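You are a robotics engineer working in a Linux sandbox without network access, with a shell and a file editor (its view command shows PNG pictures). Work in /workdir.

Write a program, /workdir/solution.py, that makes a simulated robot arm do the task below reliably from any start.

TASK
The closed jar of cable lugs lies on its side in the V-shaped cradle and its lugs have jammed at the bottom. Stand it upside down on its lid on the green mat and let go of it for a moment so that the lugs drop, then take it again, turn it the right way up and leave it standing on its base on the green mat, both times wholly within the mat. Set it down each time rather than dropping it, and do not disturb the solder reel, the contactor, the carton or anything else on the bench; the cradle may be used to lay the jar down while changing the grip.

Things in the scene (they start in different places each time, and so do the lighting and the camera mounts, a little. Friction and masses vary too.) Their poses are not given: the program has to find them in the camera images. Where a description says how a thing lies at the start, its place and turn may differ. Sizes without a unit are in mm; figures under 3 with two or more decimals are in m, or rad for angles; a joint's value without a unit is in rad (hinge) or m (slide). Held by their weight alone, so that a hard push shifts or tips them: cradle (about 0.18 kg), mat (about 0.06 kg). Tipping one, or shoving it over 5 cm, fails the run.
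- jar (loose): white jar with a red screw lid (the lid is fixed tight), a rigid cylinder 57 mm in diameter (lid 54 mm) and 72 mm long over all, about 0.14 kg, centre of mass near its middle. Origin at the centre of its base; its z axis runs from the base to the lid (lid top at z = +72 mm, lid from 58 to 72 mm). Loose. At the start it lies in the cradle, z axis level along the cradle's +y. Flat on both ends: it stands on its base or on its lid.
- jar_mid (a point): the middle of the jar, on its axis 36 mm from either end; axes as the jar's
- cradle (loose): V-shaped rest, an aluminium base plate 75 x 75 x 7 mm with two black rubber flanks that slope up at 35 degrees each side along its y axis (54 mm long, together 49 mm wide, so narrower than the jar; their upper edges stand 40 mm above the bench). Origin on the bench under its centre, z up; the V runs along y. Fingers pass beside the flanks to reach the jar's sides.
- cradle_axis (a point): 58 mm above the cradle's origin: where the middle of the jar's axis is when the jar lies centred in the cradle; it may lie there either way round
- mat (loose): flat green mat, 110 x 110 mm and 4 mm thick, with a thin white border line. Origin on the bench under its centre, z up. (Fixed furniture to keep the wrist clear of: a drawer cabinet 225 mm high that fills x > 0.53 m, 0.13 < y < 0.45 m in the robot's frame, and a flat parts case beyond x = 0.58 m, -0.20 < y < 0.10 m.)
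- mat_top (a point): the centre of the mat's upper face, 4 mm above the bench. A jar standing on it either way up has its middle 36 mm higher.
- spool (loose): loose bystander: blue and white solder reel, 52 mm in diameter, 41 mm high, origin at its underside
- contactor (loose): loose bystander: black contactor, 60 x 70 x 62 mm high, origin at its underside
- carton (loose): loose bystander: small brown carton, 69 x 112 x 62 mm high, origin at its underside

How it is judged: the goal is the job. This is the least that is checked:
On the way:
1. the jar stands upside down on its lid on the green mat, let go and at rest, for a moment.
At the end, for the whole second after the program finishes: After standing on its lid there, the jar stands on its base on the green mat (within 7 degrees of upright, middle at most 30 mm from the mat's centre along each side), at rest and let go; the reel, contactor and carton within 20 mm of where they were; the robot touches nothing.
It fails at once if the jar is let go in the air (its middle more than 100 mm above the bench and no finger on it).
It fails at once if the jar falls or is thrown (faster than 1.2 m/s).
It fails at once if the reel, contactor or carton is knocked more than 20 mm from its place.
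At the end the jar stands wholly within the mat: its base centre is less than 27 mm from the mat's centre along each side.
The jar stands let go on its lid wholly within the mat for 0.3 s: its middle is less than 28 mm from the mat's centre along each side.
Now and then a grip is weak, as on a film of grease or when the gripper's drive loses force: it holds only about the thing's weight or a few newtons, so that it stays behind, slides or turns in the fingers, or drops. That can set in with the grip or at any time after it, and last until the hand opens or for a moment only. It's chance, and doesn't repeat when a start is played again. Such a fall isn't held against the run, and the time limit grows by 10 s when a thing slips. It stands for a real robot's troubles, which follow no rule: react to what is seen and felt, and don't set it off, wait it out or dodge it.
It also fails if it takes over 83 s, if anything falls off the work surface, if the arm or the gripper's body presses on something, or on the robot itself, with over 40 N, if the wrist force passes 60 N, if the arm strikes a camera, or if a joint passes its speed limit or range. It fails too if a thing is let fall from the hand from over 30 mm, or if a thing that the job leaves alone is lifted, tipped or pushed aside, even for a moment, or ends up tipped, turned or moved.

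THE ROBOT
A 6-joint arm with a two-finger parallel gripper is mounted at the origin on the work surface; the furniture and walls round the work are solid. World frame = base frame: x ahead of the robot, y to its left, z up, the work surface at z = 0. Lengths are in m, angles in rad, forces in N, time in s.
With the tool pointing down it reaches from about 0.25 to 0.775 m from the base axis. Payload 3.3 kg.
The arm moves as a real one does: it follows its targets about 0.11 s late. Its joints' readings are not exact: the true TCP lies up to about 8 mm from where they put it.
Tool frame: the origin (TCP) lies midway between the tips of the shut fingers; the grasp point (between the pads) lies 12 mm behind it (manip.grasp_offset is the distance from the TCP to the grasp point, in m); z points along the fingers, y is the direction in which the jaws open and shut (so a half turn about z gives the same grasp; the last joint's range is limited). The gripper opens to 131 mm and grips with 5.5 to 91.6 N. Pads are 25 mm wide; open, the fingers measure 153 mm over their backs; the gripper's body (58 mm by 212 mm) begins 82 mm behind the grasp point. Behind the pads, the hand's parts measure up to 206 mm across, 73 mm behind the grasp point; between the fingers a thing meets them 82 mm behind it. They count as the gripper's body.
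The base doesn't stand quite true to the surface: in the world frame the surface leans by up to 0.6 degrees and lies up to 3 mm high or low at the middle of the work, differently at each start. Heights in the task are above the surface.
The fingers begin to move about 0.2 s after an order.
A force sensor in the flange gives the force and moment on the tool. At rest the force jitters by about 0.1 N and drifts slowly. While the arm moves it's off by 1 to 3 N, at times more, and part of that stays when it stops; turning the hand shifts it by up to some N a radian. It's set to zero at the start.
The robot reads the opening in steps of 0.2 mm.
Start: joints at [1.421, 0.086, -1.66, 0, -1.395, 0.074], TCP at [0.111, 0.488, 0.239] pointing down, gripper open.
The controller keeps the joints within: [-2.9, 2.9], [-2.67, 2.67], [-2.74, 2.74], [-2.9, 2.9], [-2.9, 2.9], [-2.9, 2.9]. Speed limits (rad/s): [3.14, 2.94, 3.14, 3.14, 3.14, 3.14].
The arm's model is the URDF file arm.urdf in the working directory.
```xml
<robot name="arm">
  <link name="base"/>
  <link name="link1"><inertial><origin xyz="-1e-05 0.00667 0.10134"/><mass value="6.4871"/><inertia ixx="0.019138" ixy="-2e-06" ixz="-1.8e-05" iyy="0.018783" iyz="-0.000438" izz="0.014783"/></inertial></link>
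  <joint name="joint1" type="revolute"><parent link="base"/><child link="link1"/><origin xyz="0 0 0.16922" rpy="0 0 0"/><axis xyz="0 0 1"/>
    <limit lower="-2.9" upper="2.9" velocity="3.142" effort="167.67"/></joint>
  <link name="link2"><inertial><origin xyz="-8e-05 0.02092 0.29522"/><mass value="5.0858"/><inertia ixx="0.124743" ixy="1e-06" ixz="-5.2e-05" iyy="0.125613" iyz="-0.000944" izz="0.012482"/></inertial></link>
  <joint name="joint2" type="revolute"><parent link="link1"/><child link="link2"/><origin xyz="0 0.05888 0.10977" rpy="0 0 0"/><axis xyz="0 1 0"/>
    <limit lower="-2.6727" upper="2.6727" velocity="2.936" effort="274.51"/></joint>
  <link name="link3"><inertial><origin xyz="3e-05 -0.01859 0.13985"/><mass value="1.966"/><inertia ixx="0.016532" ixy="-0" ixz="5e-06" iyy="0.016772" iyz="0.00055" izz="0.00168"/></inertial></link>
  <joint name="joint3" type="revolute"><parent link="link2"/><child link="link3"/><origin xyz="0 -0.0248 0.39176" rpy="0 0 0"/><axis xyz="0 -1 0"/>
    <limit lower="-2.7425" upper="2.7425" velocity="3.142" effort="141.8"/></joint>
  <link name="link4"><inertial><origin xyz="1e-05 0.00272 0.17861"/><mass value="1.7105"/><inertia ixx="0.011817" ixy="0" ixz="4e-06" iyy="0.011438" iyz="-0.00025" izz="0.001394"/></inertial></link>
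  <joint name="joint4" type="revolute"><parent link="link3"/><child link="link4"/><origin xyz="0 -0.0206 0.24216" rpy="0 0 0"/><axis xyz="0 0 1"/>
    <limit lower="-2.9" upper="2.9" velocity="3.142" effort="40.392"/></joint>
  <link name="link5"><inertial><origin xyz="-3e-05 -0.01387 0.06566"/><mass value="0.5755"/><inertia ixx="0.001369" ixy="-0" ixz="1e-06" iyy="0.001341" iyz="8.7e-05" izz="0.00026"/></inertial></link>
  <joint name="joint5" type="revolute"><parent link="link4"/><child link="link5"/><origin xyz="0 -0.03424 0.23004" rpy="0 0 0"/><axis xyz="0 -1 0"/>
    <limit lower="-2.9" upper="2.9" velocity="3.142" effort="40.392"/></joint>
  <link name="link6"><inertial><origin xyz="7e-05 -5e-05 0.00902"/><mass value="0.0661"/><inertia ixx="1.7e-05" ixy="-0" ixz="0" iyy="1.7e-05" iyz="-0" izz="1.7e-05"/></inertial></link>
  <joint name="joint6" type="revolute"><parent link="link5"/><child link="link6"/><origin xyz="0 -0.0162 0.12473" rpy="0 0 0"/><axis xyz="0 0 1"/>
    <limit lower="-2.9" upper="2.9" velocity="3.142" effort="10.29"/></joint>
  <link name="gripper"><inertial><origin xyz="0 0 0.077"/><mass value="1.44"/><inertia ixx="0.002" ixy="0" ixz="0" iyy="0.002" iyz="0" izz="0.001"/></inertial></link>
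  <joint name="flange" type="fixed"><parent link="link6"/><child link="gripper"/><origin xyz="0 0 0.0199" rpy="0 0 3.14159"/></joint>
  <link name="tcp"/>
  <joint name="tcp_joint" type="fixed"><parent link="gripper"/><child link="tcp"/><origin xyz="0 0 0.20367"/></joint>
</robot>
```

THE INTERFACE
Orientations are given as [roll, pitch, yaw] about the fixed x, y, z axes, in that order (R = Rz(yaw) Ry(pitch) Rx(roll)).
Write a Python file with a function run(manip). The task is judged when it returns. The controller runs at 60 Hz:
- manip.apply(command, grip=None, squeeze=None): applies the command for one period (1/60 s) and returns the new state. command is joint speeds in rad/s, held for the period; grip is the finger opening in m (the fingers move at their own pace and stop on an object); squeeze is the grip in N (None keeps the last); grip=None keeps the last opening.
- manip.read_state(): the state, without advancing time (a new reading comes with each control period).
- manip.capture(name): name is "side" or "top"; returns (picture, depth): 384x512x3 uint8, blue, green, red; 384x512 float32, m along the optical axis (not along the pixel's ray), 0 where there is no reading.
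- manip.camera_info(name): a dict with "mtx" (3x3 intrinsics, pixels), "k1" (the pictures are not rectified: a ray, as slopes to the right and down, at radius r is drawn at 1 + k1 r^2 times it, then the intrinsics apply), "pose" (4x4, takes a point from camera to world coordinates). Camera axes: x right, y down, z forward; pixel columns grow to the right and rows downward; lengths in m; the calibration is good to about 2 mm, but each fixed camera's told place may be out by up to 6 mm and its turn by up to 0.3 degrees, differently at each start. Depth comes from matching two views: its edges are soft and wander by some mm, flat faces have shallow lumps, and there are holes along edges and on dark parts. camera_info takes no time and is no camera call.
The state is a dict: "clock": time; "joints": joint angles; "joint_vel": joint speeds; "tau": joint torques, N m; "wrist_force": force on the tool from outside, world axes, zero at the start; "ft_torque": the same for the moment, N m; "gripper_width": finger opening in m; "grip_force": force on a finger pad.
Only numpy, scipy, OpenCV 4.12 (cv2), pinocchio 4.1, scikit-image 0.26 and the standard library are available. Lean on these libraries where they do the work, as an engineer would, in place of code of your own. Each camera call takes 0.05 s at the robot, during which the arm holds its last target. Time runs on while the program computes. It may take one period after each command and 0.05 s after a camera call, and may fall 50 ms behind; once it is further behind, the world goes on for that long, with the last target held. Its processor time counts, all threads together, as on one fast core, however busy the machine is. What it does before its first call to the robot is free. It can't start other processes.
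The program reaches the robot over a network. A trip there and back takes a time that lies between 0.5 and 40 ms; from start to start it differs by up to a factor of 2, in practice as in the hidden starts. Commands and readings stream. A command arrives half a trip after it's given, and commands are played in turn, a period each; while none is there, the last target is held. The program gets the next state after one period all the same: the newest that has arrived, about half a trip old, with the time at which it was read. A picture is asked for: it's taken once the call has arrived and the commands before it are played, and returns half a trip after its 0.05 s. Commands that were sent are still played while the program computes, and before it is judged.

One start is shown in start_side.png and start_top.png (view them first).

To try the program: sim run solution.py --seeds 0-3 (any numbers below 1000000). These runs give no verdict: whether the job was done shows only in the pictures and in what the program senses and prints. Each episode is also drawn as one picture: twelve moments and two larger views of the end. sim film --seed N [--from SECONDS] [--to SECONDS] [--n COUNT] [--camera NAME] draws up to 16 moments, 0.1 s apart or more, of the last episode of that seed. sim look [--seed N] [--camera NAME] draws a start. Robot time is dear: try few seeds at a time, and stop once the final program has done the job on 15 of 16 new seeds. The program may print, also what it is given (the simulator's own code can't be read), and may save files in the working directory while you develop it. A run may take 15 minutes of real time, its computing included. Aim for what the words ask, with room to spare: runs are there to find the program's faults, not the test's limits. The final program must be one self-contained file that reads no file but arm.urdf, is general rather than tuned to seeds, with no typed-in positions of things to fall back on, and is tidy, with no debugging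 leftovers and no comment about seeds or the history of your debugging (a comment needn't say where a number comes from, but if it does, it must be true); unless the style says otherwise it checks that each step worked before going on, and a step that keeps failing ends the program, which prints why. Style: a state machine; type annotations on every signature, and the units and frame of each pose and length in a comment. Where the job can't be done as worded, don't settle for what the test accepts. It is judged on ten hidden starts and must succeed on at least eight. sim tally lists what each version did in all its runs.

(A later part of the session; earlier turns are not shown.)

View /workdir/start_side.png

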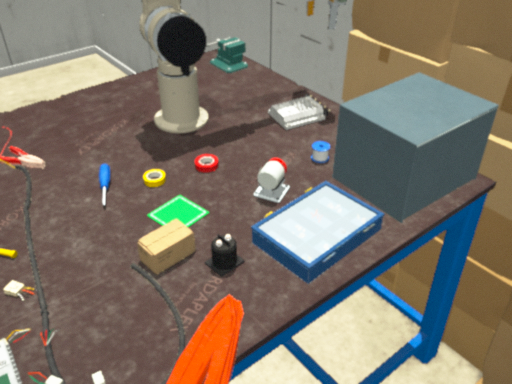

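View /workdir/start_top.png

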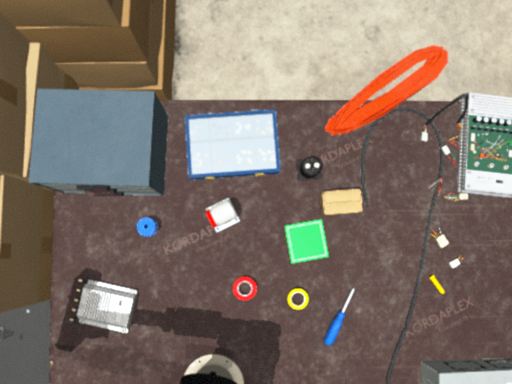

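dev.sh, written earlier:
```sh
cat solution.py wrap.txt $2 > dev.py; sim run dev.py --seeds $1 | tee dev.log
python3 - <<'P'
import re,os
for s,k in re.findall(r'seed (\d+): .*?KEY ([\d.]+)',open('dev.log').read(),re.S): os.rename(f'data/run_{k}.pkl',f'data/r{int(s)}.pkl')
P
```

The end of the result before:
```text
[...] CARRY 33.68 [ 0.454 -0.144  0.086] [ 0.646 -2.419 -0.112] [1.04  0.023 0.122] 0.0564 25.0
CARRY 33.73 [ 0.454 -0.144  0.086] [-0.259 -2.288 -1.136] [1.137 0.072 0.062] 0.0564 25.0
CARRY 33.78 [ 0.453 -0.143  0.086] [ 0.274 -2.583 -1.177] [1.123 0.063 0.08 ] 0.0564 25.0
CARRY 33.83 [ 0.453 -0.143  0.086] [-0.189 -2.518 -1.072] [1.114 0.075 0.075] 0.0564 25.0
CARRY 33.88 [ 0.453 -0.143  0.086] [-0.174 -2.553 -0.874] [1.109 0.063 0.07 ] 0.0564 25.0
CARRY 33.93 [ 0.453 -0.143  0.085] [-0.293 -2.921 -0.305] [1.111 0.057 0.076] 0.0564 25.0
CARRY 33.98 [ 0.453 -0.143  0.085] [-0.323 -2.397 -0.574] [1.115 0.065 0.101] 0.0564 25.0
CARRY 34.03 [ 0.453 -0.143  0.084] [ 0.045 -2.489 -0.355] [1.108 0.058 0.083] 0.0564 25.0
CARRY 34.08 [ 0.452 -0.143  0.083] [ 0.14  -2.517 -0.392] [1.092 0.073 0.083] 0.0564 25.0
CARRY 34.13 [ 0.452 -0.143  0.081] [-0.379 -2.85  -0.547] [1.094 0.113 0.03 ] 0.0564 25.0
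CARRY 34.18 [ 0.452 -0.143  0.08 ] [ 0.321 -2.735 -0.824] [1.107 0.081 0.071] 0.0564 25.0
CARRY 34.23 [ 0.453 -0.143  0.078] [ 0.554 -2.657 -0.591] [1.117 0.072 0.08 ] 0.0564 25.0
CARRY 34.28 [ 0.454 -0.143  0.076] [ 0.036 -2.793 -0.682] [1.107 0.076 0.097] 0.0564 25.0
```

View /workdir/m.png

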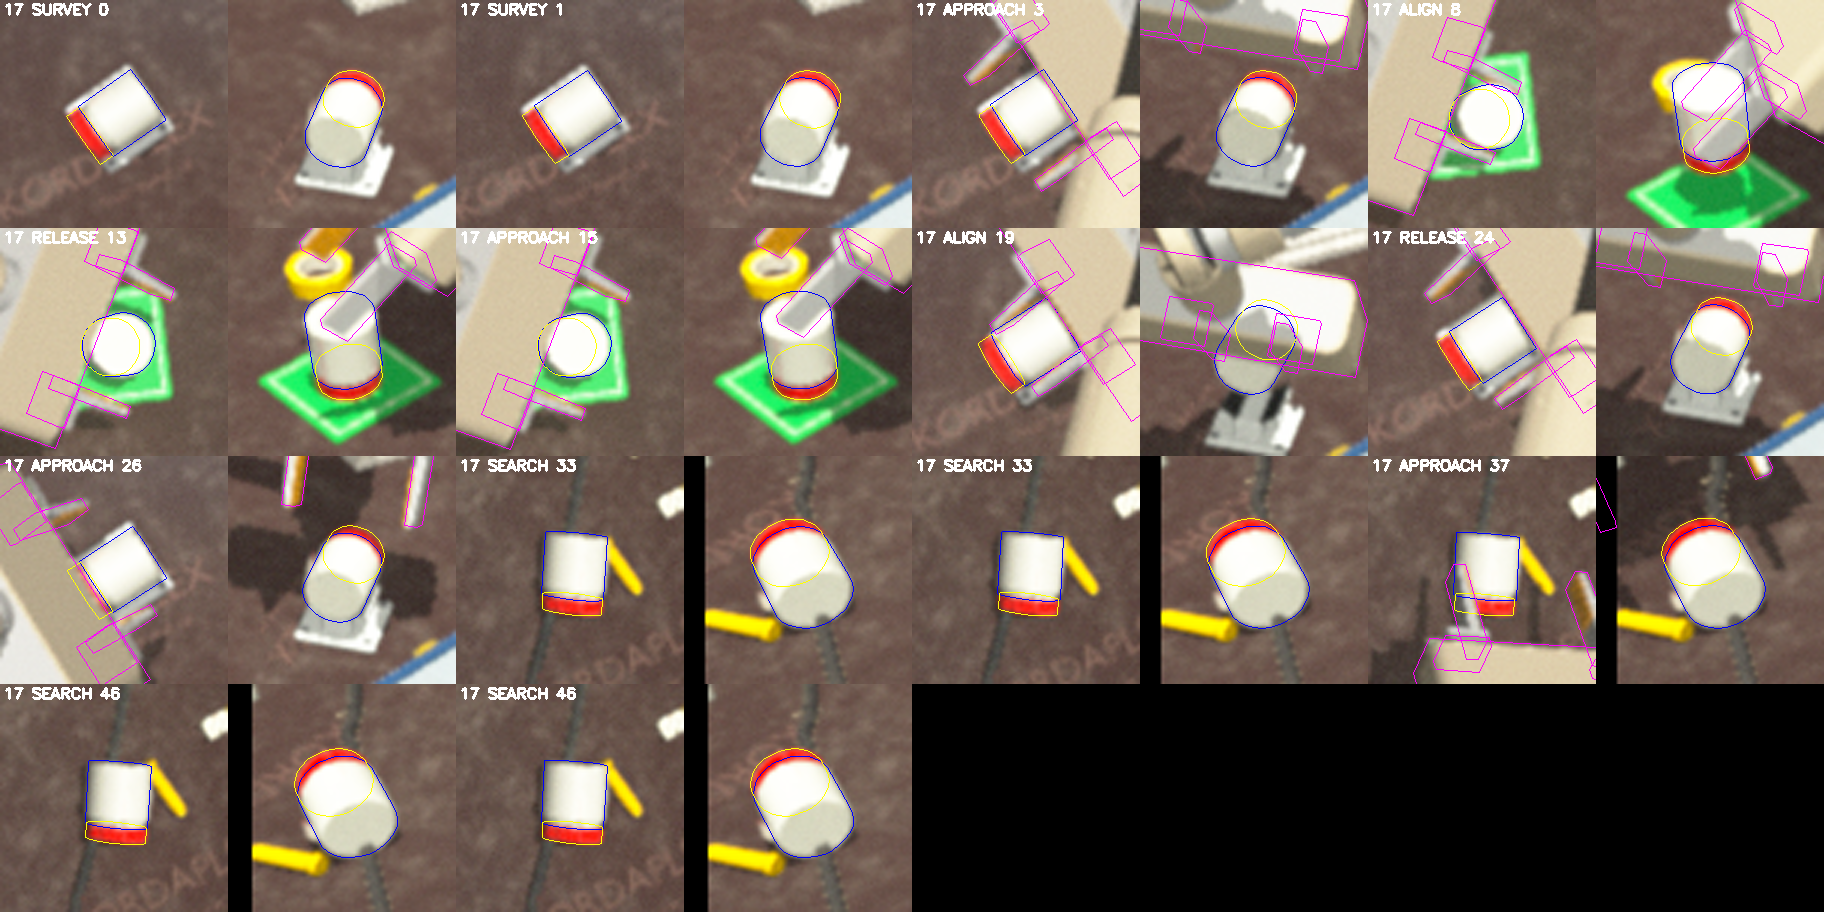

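```bash
cd /workdir; cat > side.txt <<'E'
_pl=Planner.plan
Planner.plan=lambda s,st,j,r: None if r[0] in IN_CRADLE else _pl(s,st,j,r)
E
bash dev.sh 19 side.txt | grep -v "grip off\|held \[\|KEY"; python3 - <<'E'
import ast
t=ast.parse(open('solution.py').read())
for n in ast.walk(t):
    if isinstance(n,ast.FunctionDef):
        a=n.args.args+([n.args.kwarg] if n.args.kwarg else [])
        if n.returns is None or any(x.annotation is None and x.arg!='self' for x in a): print('unannotated',n.name)
import re,collections
s=open('solution.py').read();c=collections.Counter(re.findall(r'\w+',s))
print([w for w in set(re.findall(r'def (\w+)',s))|set(re.findall(r'\b[A-Z_]{4,}\b',s)) if c[w]==1], s.count('\n'))
E
```

```text
seed 19: ran (35.36 s, 1.57 s of it while the program computed)
  peaks (forces smoothed over 0.04 s; joint_speed as a share of its limit): {'wrist_N': 15.4, 'joint_speed': 0.64}
  printed:
      0.9 s  DECIDE: taking the jar at [ 0.495 -0.285  0.058] to set it on its lid on the mat
     12.9 s  DECIDE: the jar stands on its lid, 2 mm from the mat's centre
     13.7 s  DECIDE: taking the jar at [ 0.512 -0.022  0.042] to set it on its side on the mat
     23.6 s  DECIDE: taking the jar at [ 0.512 -0.023  0.032] to set it on its base on the mat
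     34.0 s  DECIDE: the jar stands on its base, 2 mm from the mat's centre
     34.0 s  DONE: the job is done
seed 19 drawn, picture: /workdir/pics/film_47_19.png
1 run
['TM_CCOEFF_NORMED', 'MORPH_ELLIPSE', 'OP_FRAME', 'TM_CCORR', 'LOCAL_WORLD_ALIGNED'] 1206
```

```bash
cd /workdir; sim run solution.py --seeds 1000-1007 | tee final1.log | grep -v "taking the jar\|printed"
```

```text
seed 1000: ran (38.88 s, 1.77 s of it while the program computed)
  peaks (forces smoothed over 0.04 s; joint_speed as a share of its limit): {'wrist_N': 10.17, 'joint_speed': 0.45}
     14.4 s  DECIDE: the jar stands on its lid, 4 mm from the mat's centre
     24.1 s  SET_DOWN: the jar is down, though not felt where it was expected
     37.6 s  DECIDE: the jar stands on its base, 1 mm from the mat's centre
     37.6 s  DONE: the job is done
seed 1001: ran (35.9 s, 2.01 s of it while the program computed)
  peaks (forces smoothed over 0.04 s; joint_speed as a share of its limit): {'wrist_N': 8.87, 'joint_speed': 0.64}
     13.2 s  DECIDE: the jar stands on its lid, 1 mm from the mat's centre
     34.5 s  DECIDE: the jar stands on its base, 1 mm from the mat's centre
     34.5 s  DONE: the job is done
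seed 1002: ran (36.79 s, 1.83 s of it while the program computed)
  peaks (forces smoothed over 0.04 s; joint_speed as a share of its limit): {'wrist_N': 13.91, 'joint_speed': 0.46}
     13.7 s  DECIDE: the jar stands on its lid, 1 mm from the mat's centre
     35.5 s  DECIDE: the jar stands on its base, 2 mm from the mat's centre
     35.5 s  DONE: the job is done
seed 1003: ran (36.38 s, 1.92 s of it while the program computed)
  peaks (forces smoothed over 0.04 s; joint_speed as a share of its limit): {'wrist_N': 12.36, 'joint_speed': 0.54}
     13.3 s  DECIDE: the jar stands on its lid, 2 mm from the mat's centre
     35.1 s  DECIDE: the jar stands on its base, 3 mm from the mat's centre
     35.1 s  DONE: the job is done
seed 1004: ran (41.53 s, 2.21 s of it while the program computed)
  peaks (forces smoothed over 0.04 s; joint_speed as a share of its limit): {'wrist_N': 11.38, 'joint_speed': 0.63}
     12.8 s  DECIDE: the jar stands on its lid, 1 mm from the mat's centre
     17.1 s  CARRY: the grip weakened at lift-off, so the jar is put back
     19.0 s  DECIDE: the jar stands on its lid, 2 mm from the mat's centre
     40.2 s  DECIDE: the jar stands on its base, 1 mm from the mat's centre
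     40.2 s  DONE: the job is done
seed 1005: ran (35.6 s, 2.21 s of it while the program computed)
  peaks (forces smoothed over 0.04 s; joint_speed as a share of its limit): {'wrist_N': 9.47, 'joint_speed': 0.54}
     13.2 s  DECIDE: the jar stands on its lid, 1 mm from the mat's centre
     34.3 s  DECIDE: the jar stands on its base, 2 mm from the mat's centre
     34.3 s  DONE: the job is done
seed 1006: ran (36.01 s, 2.08 s of it while the program computed)
  peaks (forces smoothed over 0.04 s; joint_speed as a share of its limit): {'wrist_N': 10.28, 'joint_speed': 0.64}
     13.3 s  DECIDE: the jar stands on its lid, 1 mm from the mat's centre
     34.7 s  DECIDE: the jar stands on its base, 2 mm from the mat's centre
     34.7 s  DONE: the job is done
seed 1007: ran (43.49 s, 2.01 s of it while the program computed)
  peaks (forces smoothed over 0.04 s; joint_speed as a share of its limit): {'wrist_N': 9.26, 'joint_speed': 0.6}
      7.3 s  CARRY: the grip weakened at lift-off, so the jar is put back
     19.6 s  DECIDE: the jar stands on its lid, 1 mm from the mat's centre
     42.2 s  DECIDE: the jar stands on its base, 1 mm from the mat's centre
     42.2 s  DONE: the job is done
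seed 1000 drawn, picture: /workdir/pics/film_55_1000.png
seed 1001 drawn, picture: /workdir/pics/film_55_1001.png
seed 1002 drawn, picture: /workdir/pics/film_55_1002.png
seed 1003 drawn, picture: /workdir/pics/film_55_1003.png
seed 1004 drawn, picture: /workdir/pics/film_55_1004.png
seed 1005 drawn, picture: /workdir/pics/film_55_1005.png
seed 1006 drawn, picture: /workdir/pics/film_55_1006.png
seed 1007 drawn, picture: /workdir/pics/film_55_1007.png
8 run
```

```bash
cd /workdir; sim run solution.py --seeds 1008-1015 | tee final2.log | grep -v "taking the jar\|printed"; python3 - <<'E'
import cv2,glob,numpy as np
o=[]
for s in range(1000,1016):
    im=cv2.imread(glob.glob(f'pics/film_*_{s}.png')[0]);a=np.hstack([cv2.resize(im[55:225,50:280],None,fx=1.5,fy=1.5)[:250],cv2.resize(im[675+110:675+450,600+100:600+560],(345,255))[:250],cv2.resize(im[675+110:675+400,130:480],(300,250))])
    a=cv2.convertScaleAbs(a,alpha=1.5);cv2.putText(a,str(s),(3,18),0,.6,(255,255,255),2);o.append(a)
for k in(0,1): cv2.imwrite(f'end{k}.png',np.vstack([np.hstack(o[i:i+2]) for i in range(8*k,8*k+8,2)]))
E
```

View /workdir/end0.png

View /workdir/end1.png

```text
seed 1008: ran (40.98 s, 1.72 s of it while the program computed)
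  peaks (forces smoothed over 0.04 s; joint_speed as a share of its limit): {'wrist_N': 16.75, 'joint_speed': 0.63}
      6.1 s  CARRY: the grip weakened at lift-off, so the jar is put back
     17.9 s  DECIDE: the jar stands on its lid, 1 mm from the mat's centre
     39.7 s  DECIDE: the jar stands on its base, 1 mm from the mat's centre
     39.7 s  DONE: the job is done
seed 1009: ran (35.71 s, 1.9 s of it while the program computed)
  peaks (forces smoothed over 0.04 s; joint_speed as a share of its limit): {'wrist_N': 12.1, 'joint_speed': 0.64}
     12.7 s  DECIDE: the jar stands on its lid, 1 mm from the mat's centre
     34.4 s  DECIDE: the jar stands on its base, 0 mm from the mat's centre
     34.4 s  DONE: the job is done
seed 1010: ran (38.64 s, 1.73 s of it while the program computed)
  peaks (forces smoothed over 0.04 s; joint_speed as a share of its limit): {'wrist_N': 15.93, 'joint_speed': 0.64}
     13.5 s  DECIDE: the jar stands on its lid, 2 mm from the mat's centre
     37.3 s  DECIDE: the jar stands on its base, 1 mm from the mat's centre
     37.3 s  DONE: the job is done
seed 1011: ran (35.33 s, 1.25 s of it while the program computed)
  peaks (forces smoothed over 0.04 s; joint_speed as a share of its limit): {'wrist_N': 12.26, 'joint_speed': 0.61}
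     12.9 s  DECIDE: the jar stands on its lid, 1 mm from the mat's centre
     34.0 s  DECIDE: the jar stands on its base, 2 mm from the mat's centre
     34.0 s  DONE: the job is done
seed 1012: ran (36.91 s, 1.43 s of it while the program computed)
  peaks (forces smoothed over 0.04 s; joint_speed as a share of its limit): {'wrist_N': 7.24, 'joint_speed': 0.41}
     12.9 s  DECIDE: the jar stands on its lid, 2 mm from the mat's centre
     35.6 s  DECIDE: the jar stands on its base, 1 mm from the mat's centre
     35.6 s  DONE: the job is done
seed 1013: ran (40.55 s, 1.95 s of it while the program computed)
  peaks (forces smoothed over 0.04 s; joint_speed as a share of its limit): {'wrist_N': 10.67, 'joint_speed': 0.54}
     13.0 s  DECIDE: the jar stands on its lid, 2 mm from the mat's centre
     27.8 s  CARRY: the grip weakened at lift-off, so the jar is put back
     39.2 s  DECIDE: the jar stands on its base, 3 mm from the mat's centre
     39.2 s  DONE: the job is done
seed 1014: ran (37.38 s, 1.71 s of it while the program computed)
  peaks (forces smoothed over 0.04 s; joint_speed as a share of its limit): {'wrist_N': 8.89, 'joint_speed': 0.58}
     13.4 s  DECIDE: the jar stands on its lid, 2 mm from the mat's centre
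     19.4 s  ALIGN: the jar is felt but not seen in the hand, so it is lowered by touch
     36.1 s  DECIDE: the jar stands on its base, 1 mm from the mat's centre
     36.1 s  DONE: the job is done
seed 1015: ran (37.57 s, 1.4 s of it while the program computed)
  peaks (forces smoothed over 0.04 s; joint_speed as a share of its limit): {'wrist_N': 14.31, 'joint_speed': 0.49}
     13.0 s  DECIDE: the jar stands on its lid, 2 mm from the mat's centre
     19.3 s  ALIGN: the jar is felt but not seen in the hand, so it is lowered by touch
     36.3 s  DECIDE: the jar stands on its base, 1 mm from the mat's centre
     36.3 s  DONE: the job is done
seed 1008 drawn, picture: /workdir/pics/film_63_1008.png
seed 1009 drawn, picture: /workdir/pics/film_63_1009.png
seed 1010 drawn, picture: /workdir/pics/film_63_1010.png
seed 1011 drawn, picture: /workdir/pics/film_63_1011.png
seed 1012 drawn, picture: /workdir/pics/film_63_1012.png
seed 1013 drawn, picture: /workdir/pics/film_63_1013.png
seed 1014 drawn, picture: /workdir/pics/film_63_1014.png
seed 1015 drawn, picture: /workdir/pics/film_63_1015.png
8 run
```

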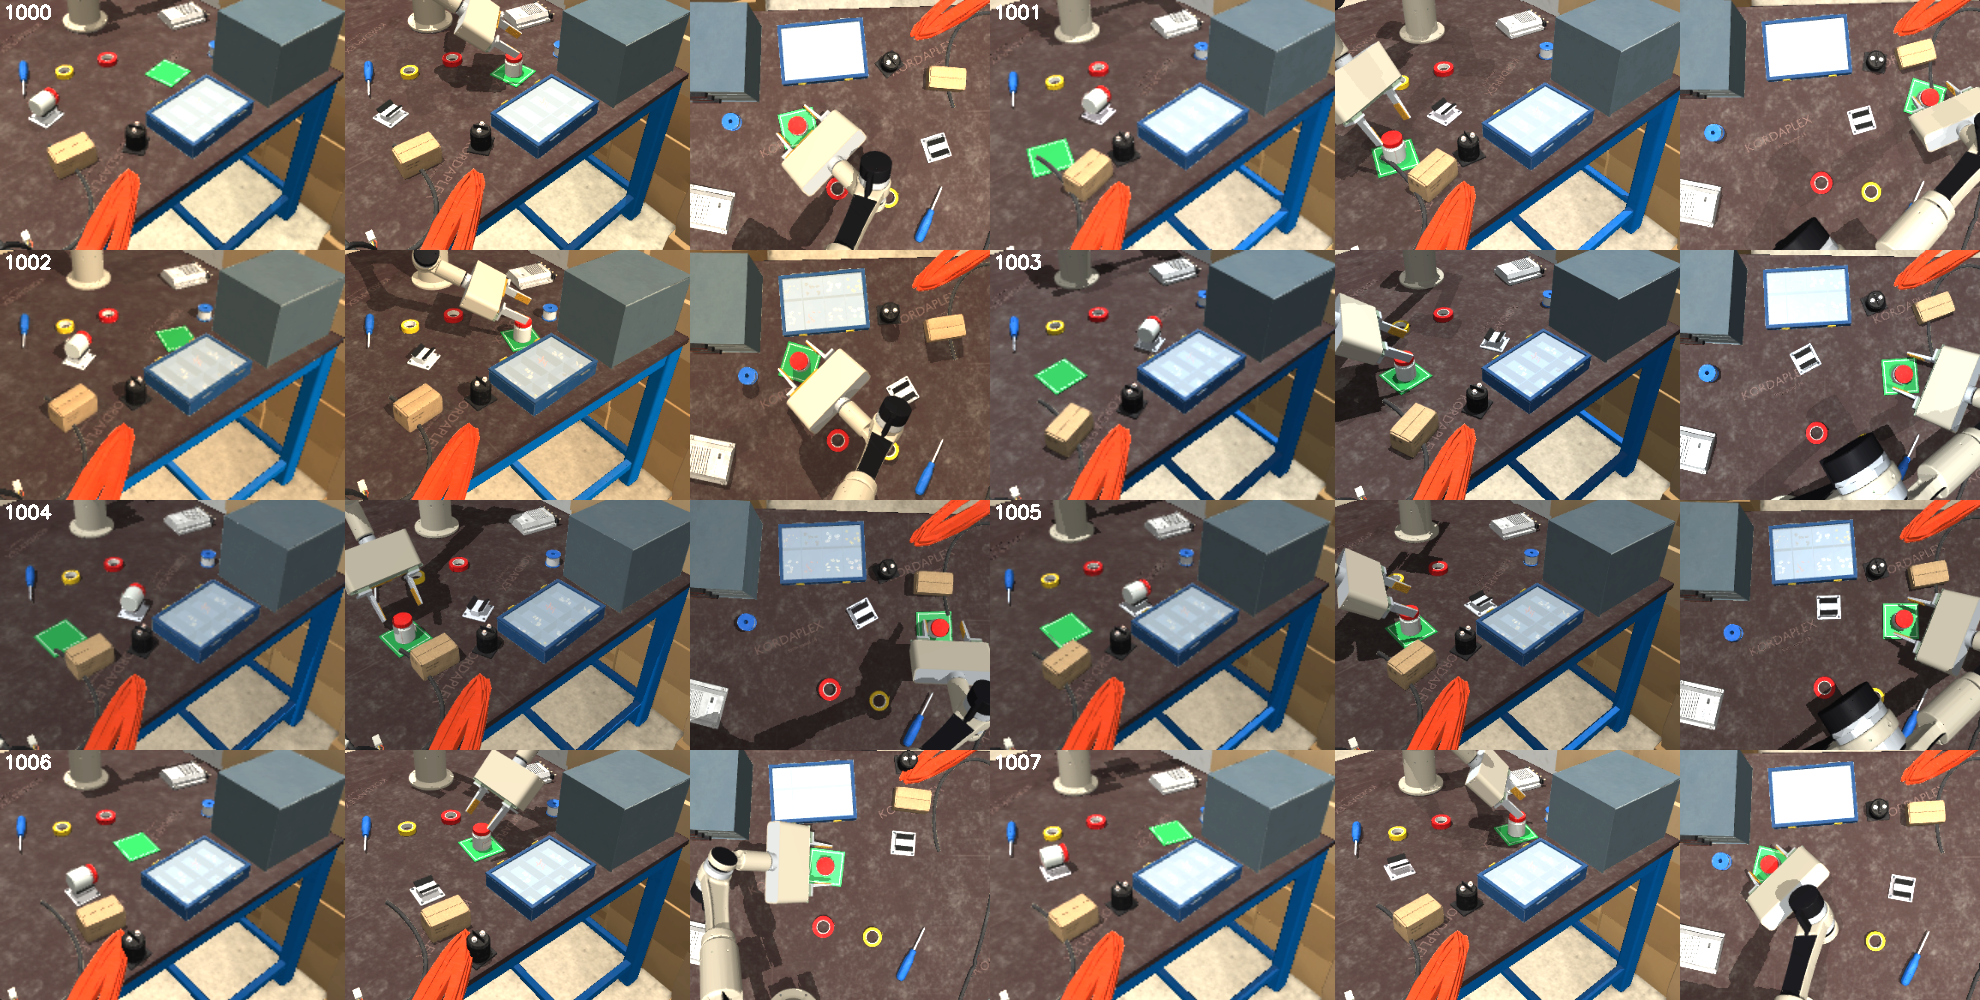

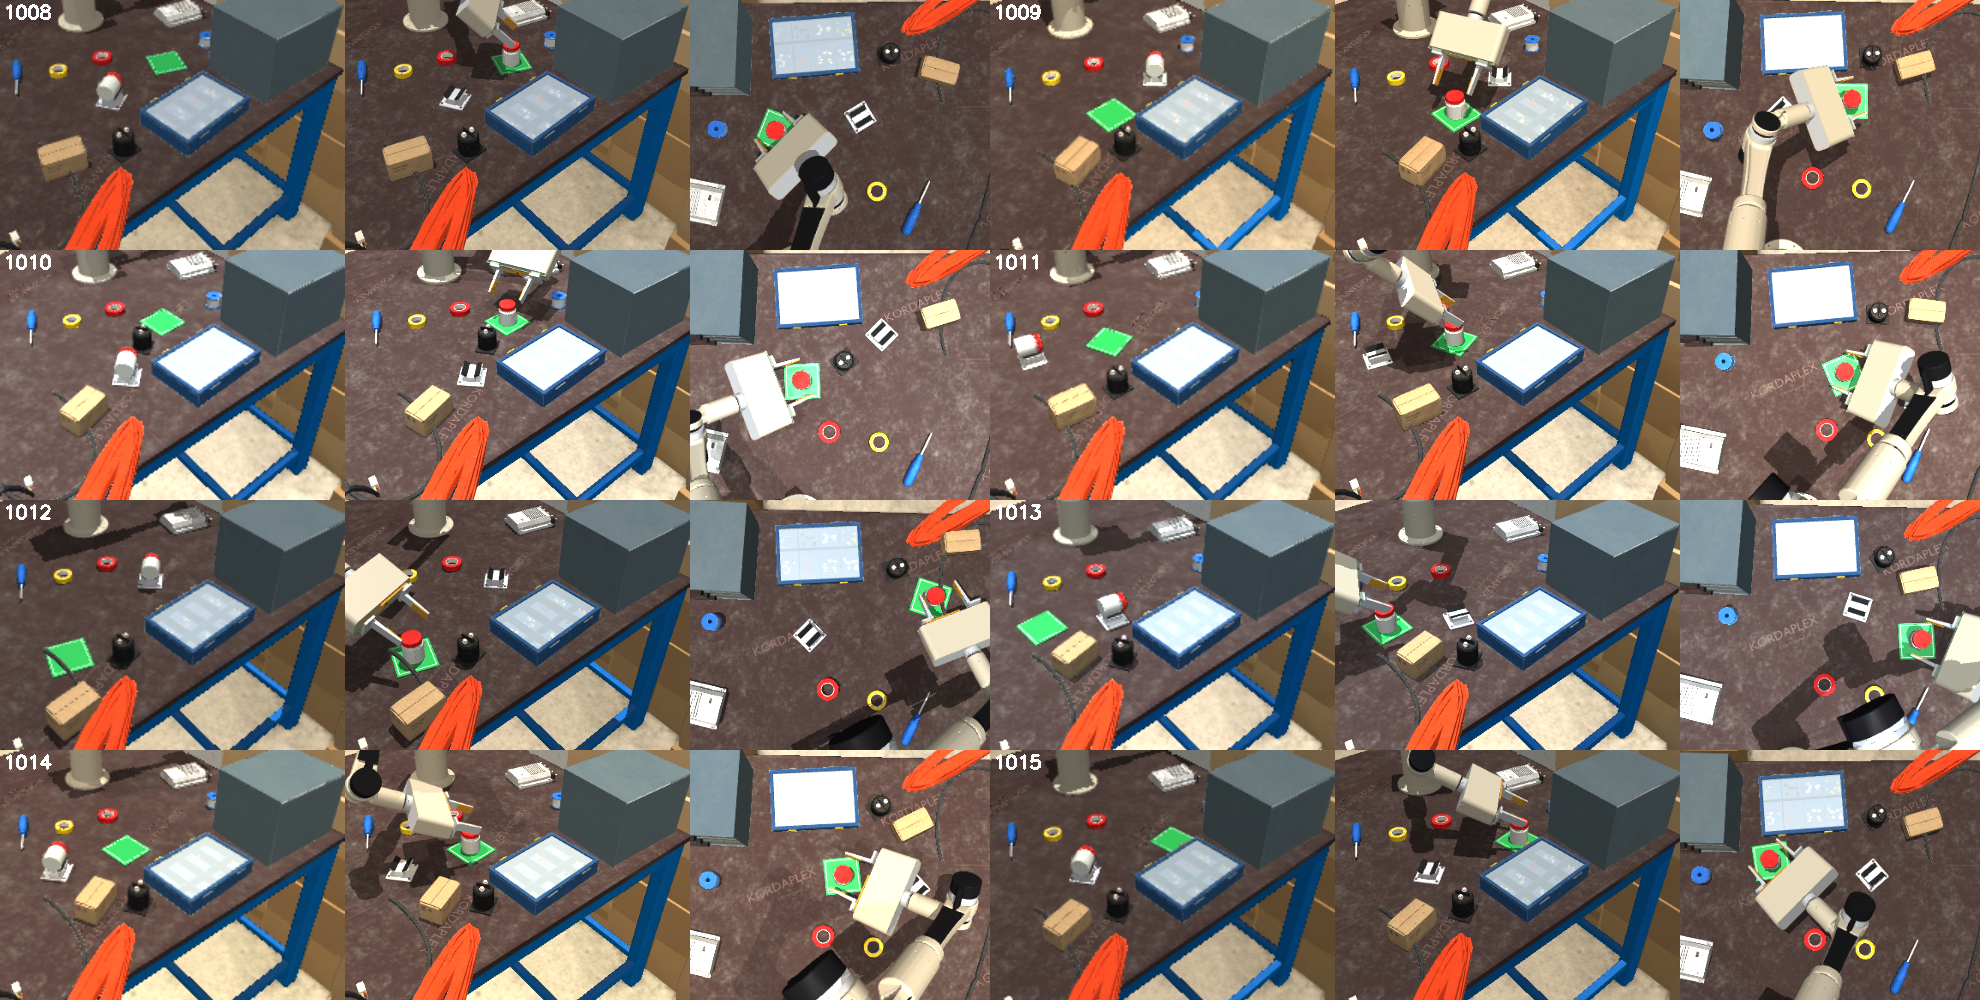

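```bash
cd /workdir; p=$(sim film --seed 1010 --from 6 --to 20 --n 12 | sed 's/.*: //'); cp $p m.png; sim tally; mkdir -p /tmp/dev; mv cap* dv.py ex1.py kin.py off1.py rv.py lg.py t[0-9]*.py t11_*.log ed.py dev.* wrap.txt drop*.txt side.txt data m2.png end?.png final?.log __pycache__ /tmp/dev/ 2>/dev/null; grep -n -i "seed\|debug\|todo" solution.py; ls
```

View /workdir/m.png

```text
version 1, cap.py: 2 runs, on seeds 0-1; peak wrist force 0 N, highest fall 0 mm, largest shift of a thing to be left alone 0 mm
version 2, ex1.py: 1 runs, on seeds 0; peak wrist force 2 N, highest fall 0 mm, largest shift of a thing to be left alone 0 mm
version 3, cap.py: 20 runs, on seeds 0-19; peak wrist force 0 N, highest fall 0 mm, largest shift of a thing to be left alone 0 mm
version 4, dev.py: 2 runs, on seeds 0-1; peak wrist force 14 N, highest fall 0 mm, largest shift of a thing to be left alone 6 mm
version 5, dev.py: 6 runs, on seeds 2,5,8,12,14-15; peak wrist force 13 N, highest fall 1 mm, largest shift of a thing to be left alone 2 mm
version 6, dev.py: 5 runs, on seeds 3-7; peak wrist force 22 N, highest fall 42 mm, largest shift of a thing to be left alone 12 mm
version 7, dev.py: 4 runs, on seeds 3,9-11; peak wrist force 41 N, highest fall 50 mm, largest shift of a thing to be left alone 6 mm
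version 8, dev.py: 1 runs, on seeds 6; peak wrist force 17 N, highest fall 30 mm, largest shift of a thing to be left alone 12 mm
version 9, dev.py: 1 runs, on seeds 15; peak wrist force 11 N, highest fall 0 mm, largest shift of a thing to be left alone 1 mm
version 10, dev.py: 4 runs, on seeds 13,16-18; peak wrist force 27 N, highest fall 53 mm, largest shift of a thing to be left alone 3 mm
version 11, dev.py: 1 runs, on seeds 19; peak wrist force 15 N, highest fall 0 mm, largest shift of a thing to be left alone 0 mm
version 12, solution.py as it stands: 16 runs, on seeds 1000-1015; peak wrist force 17 N, highest fall 0 mm, largest shift of a thing to be left alone 5 mm
arm.urdf
m.png
pics
solution.py
start_side.png
start_top.png
```

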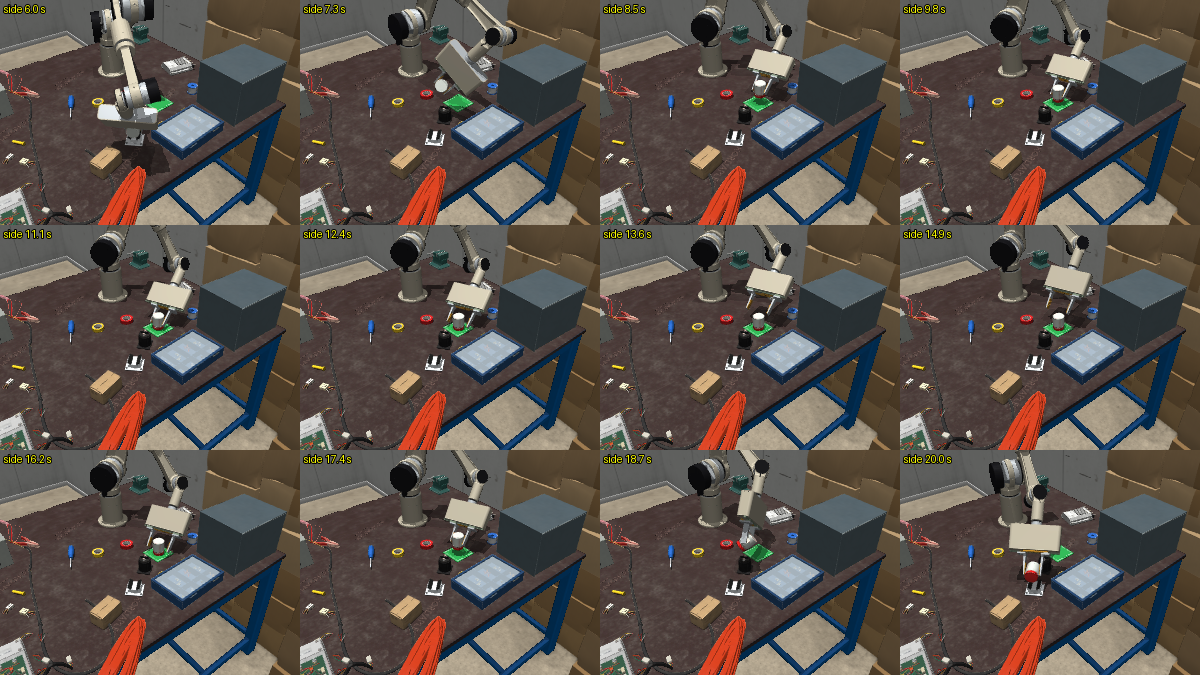

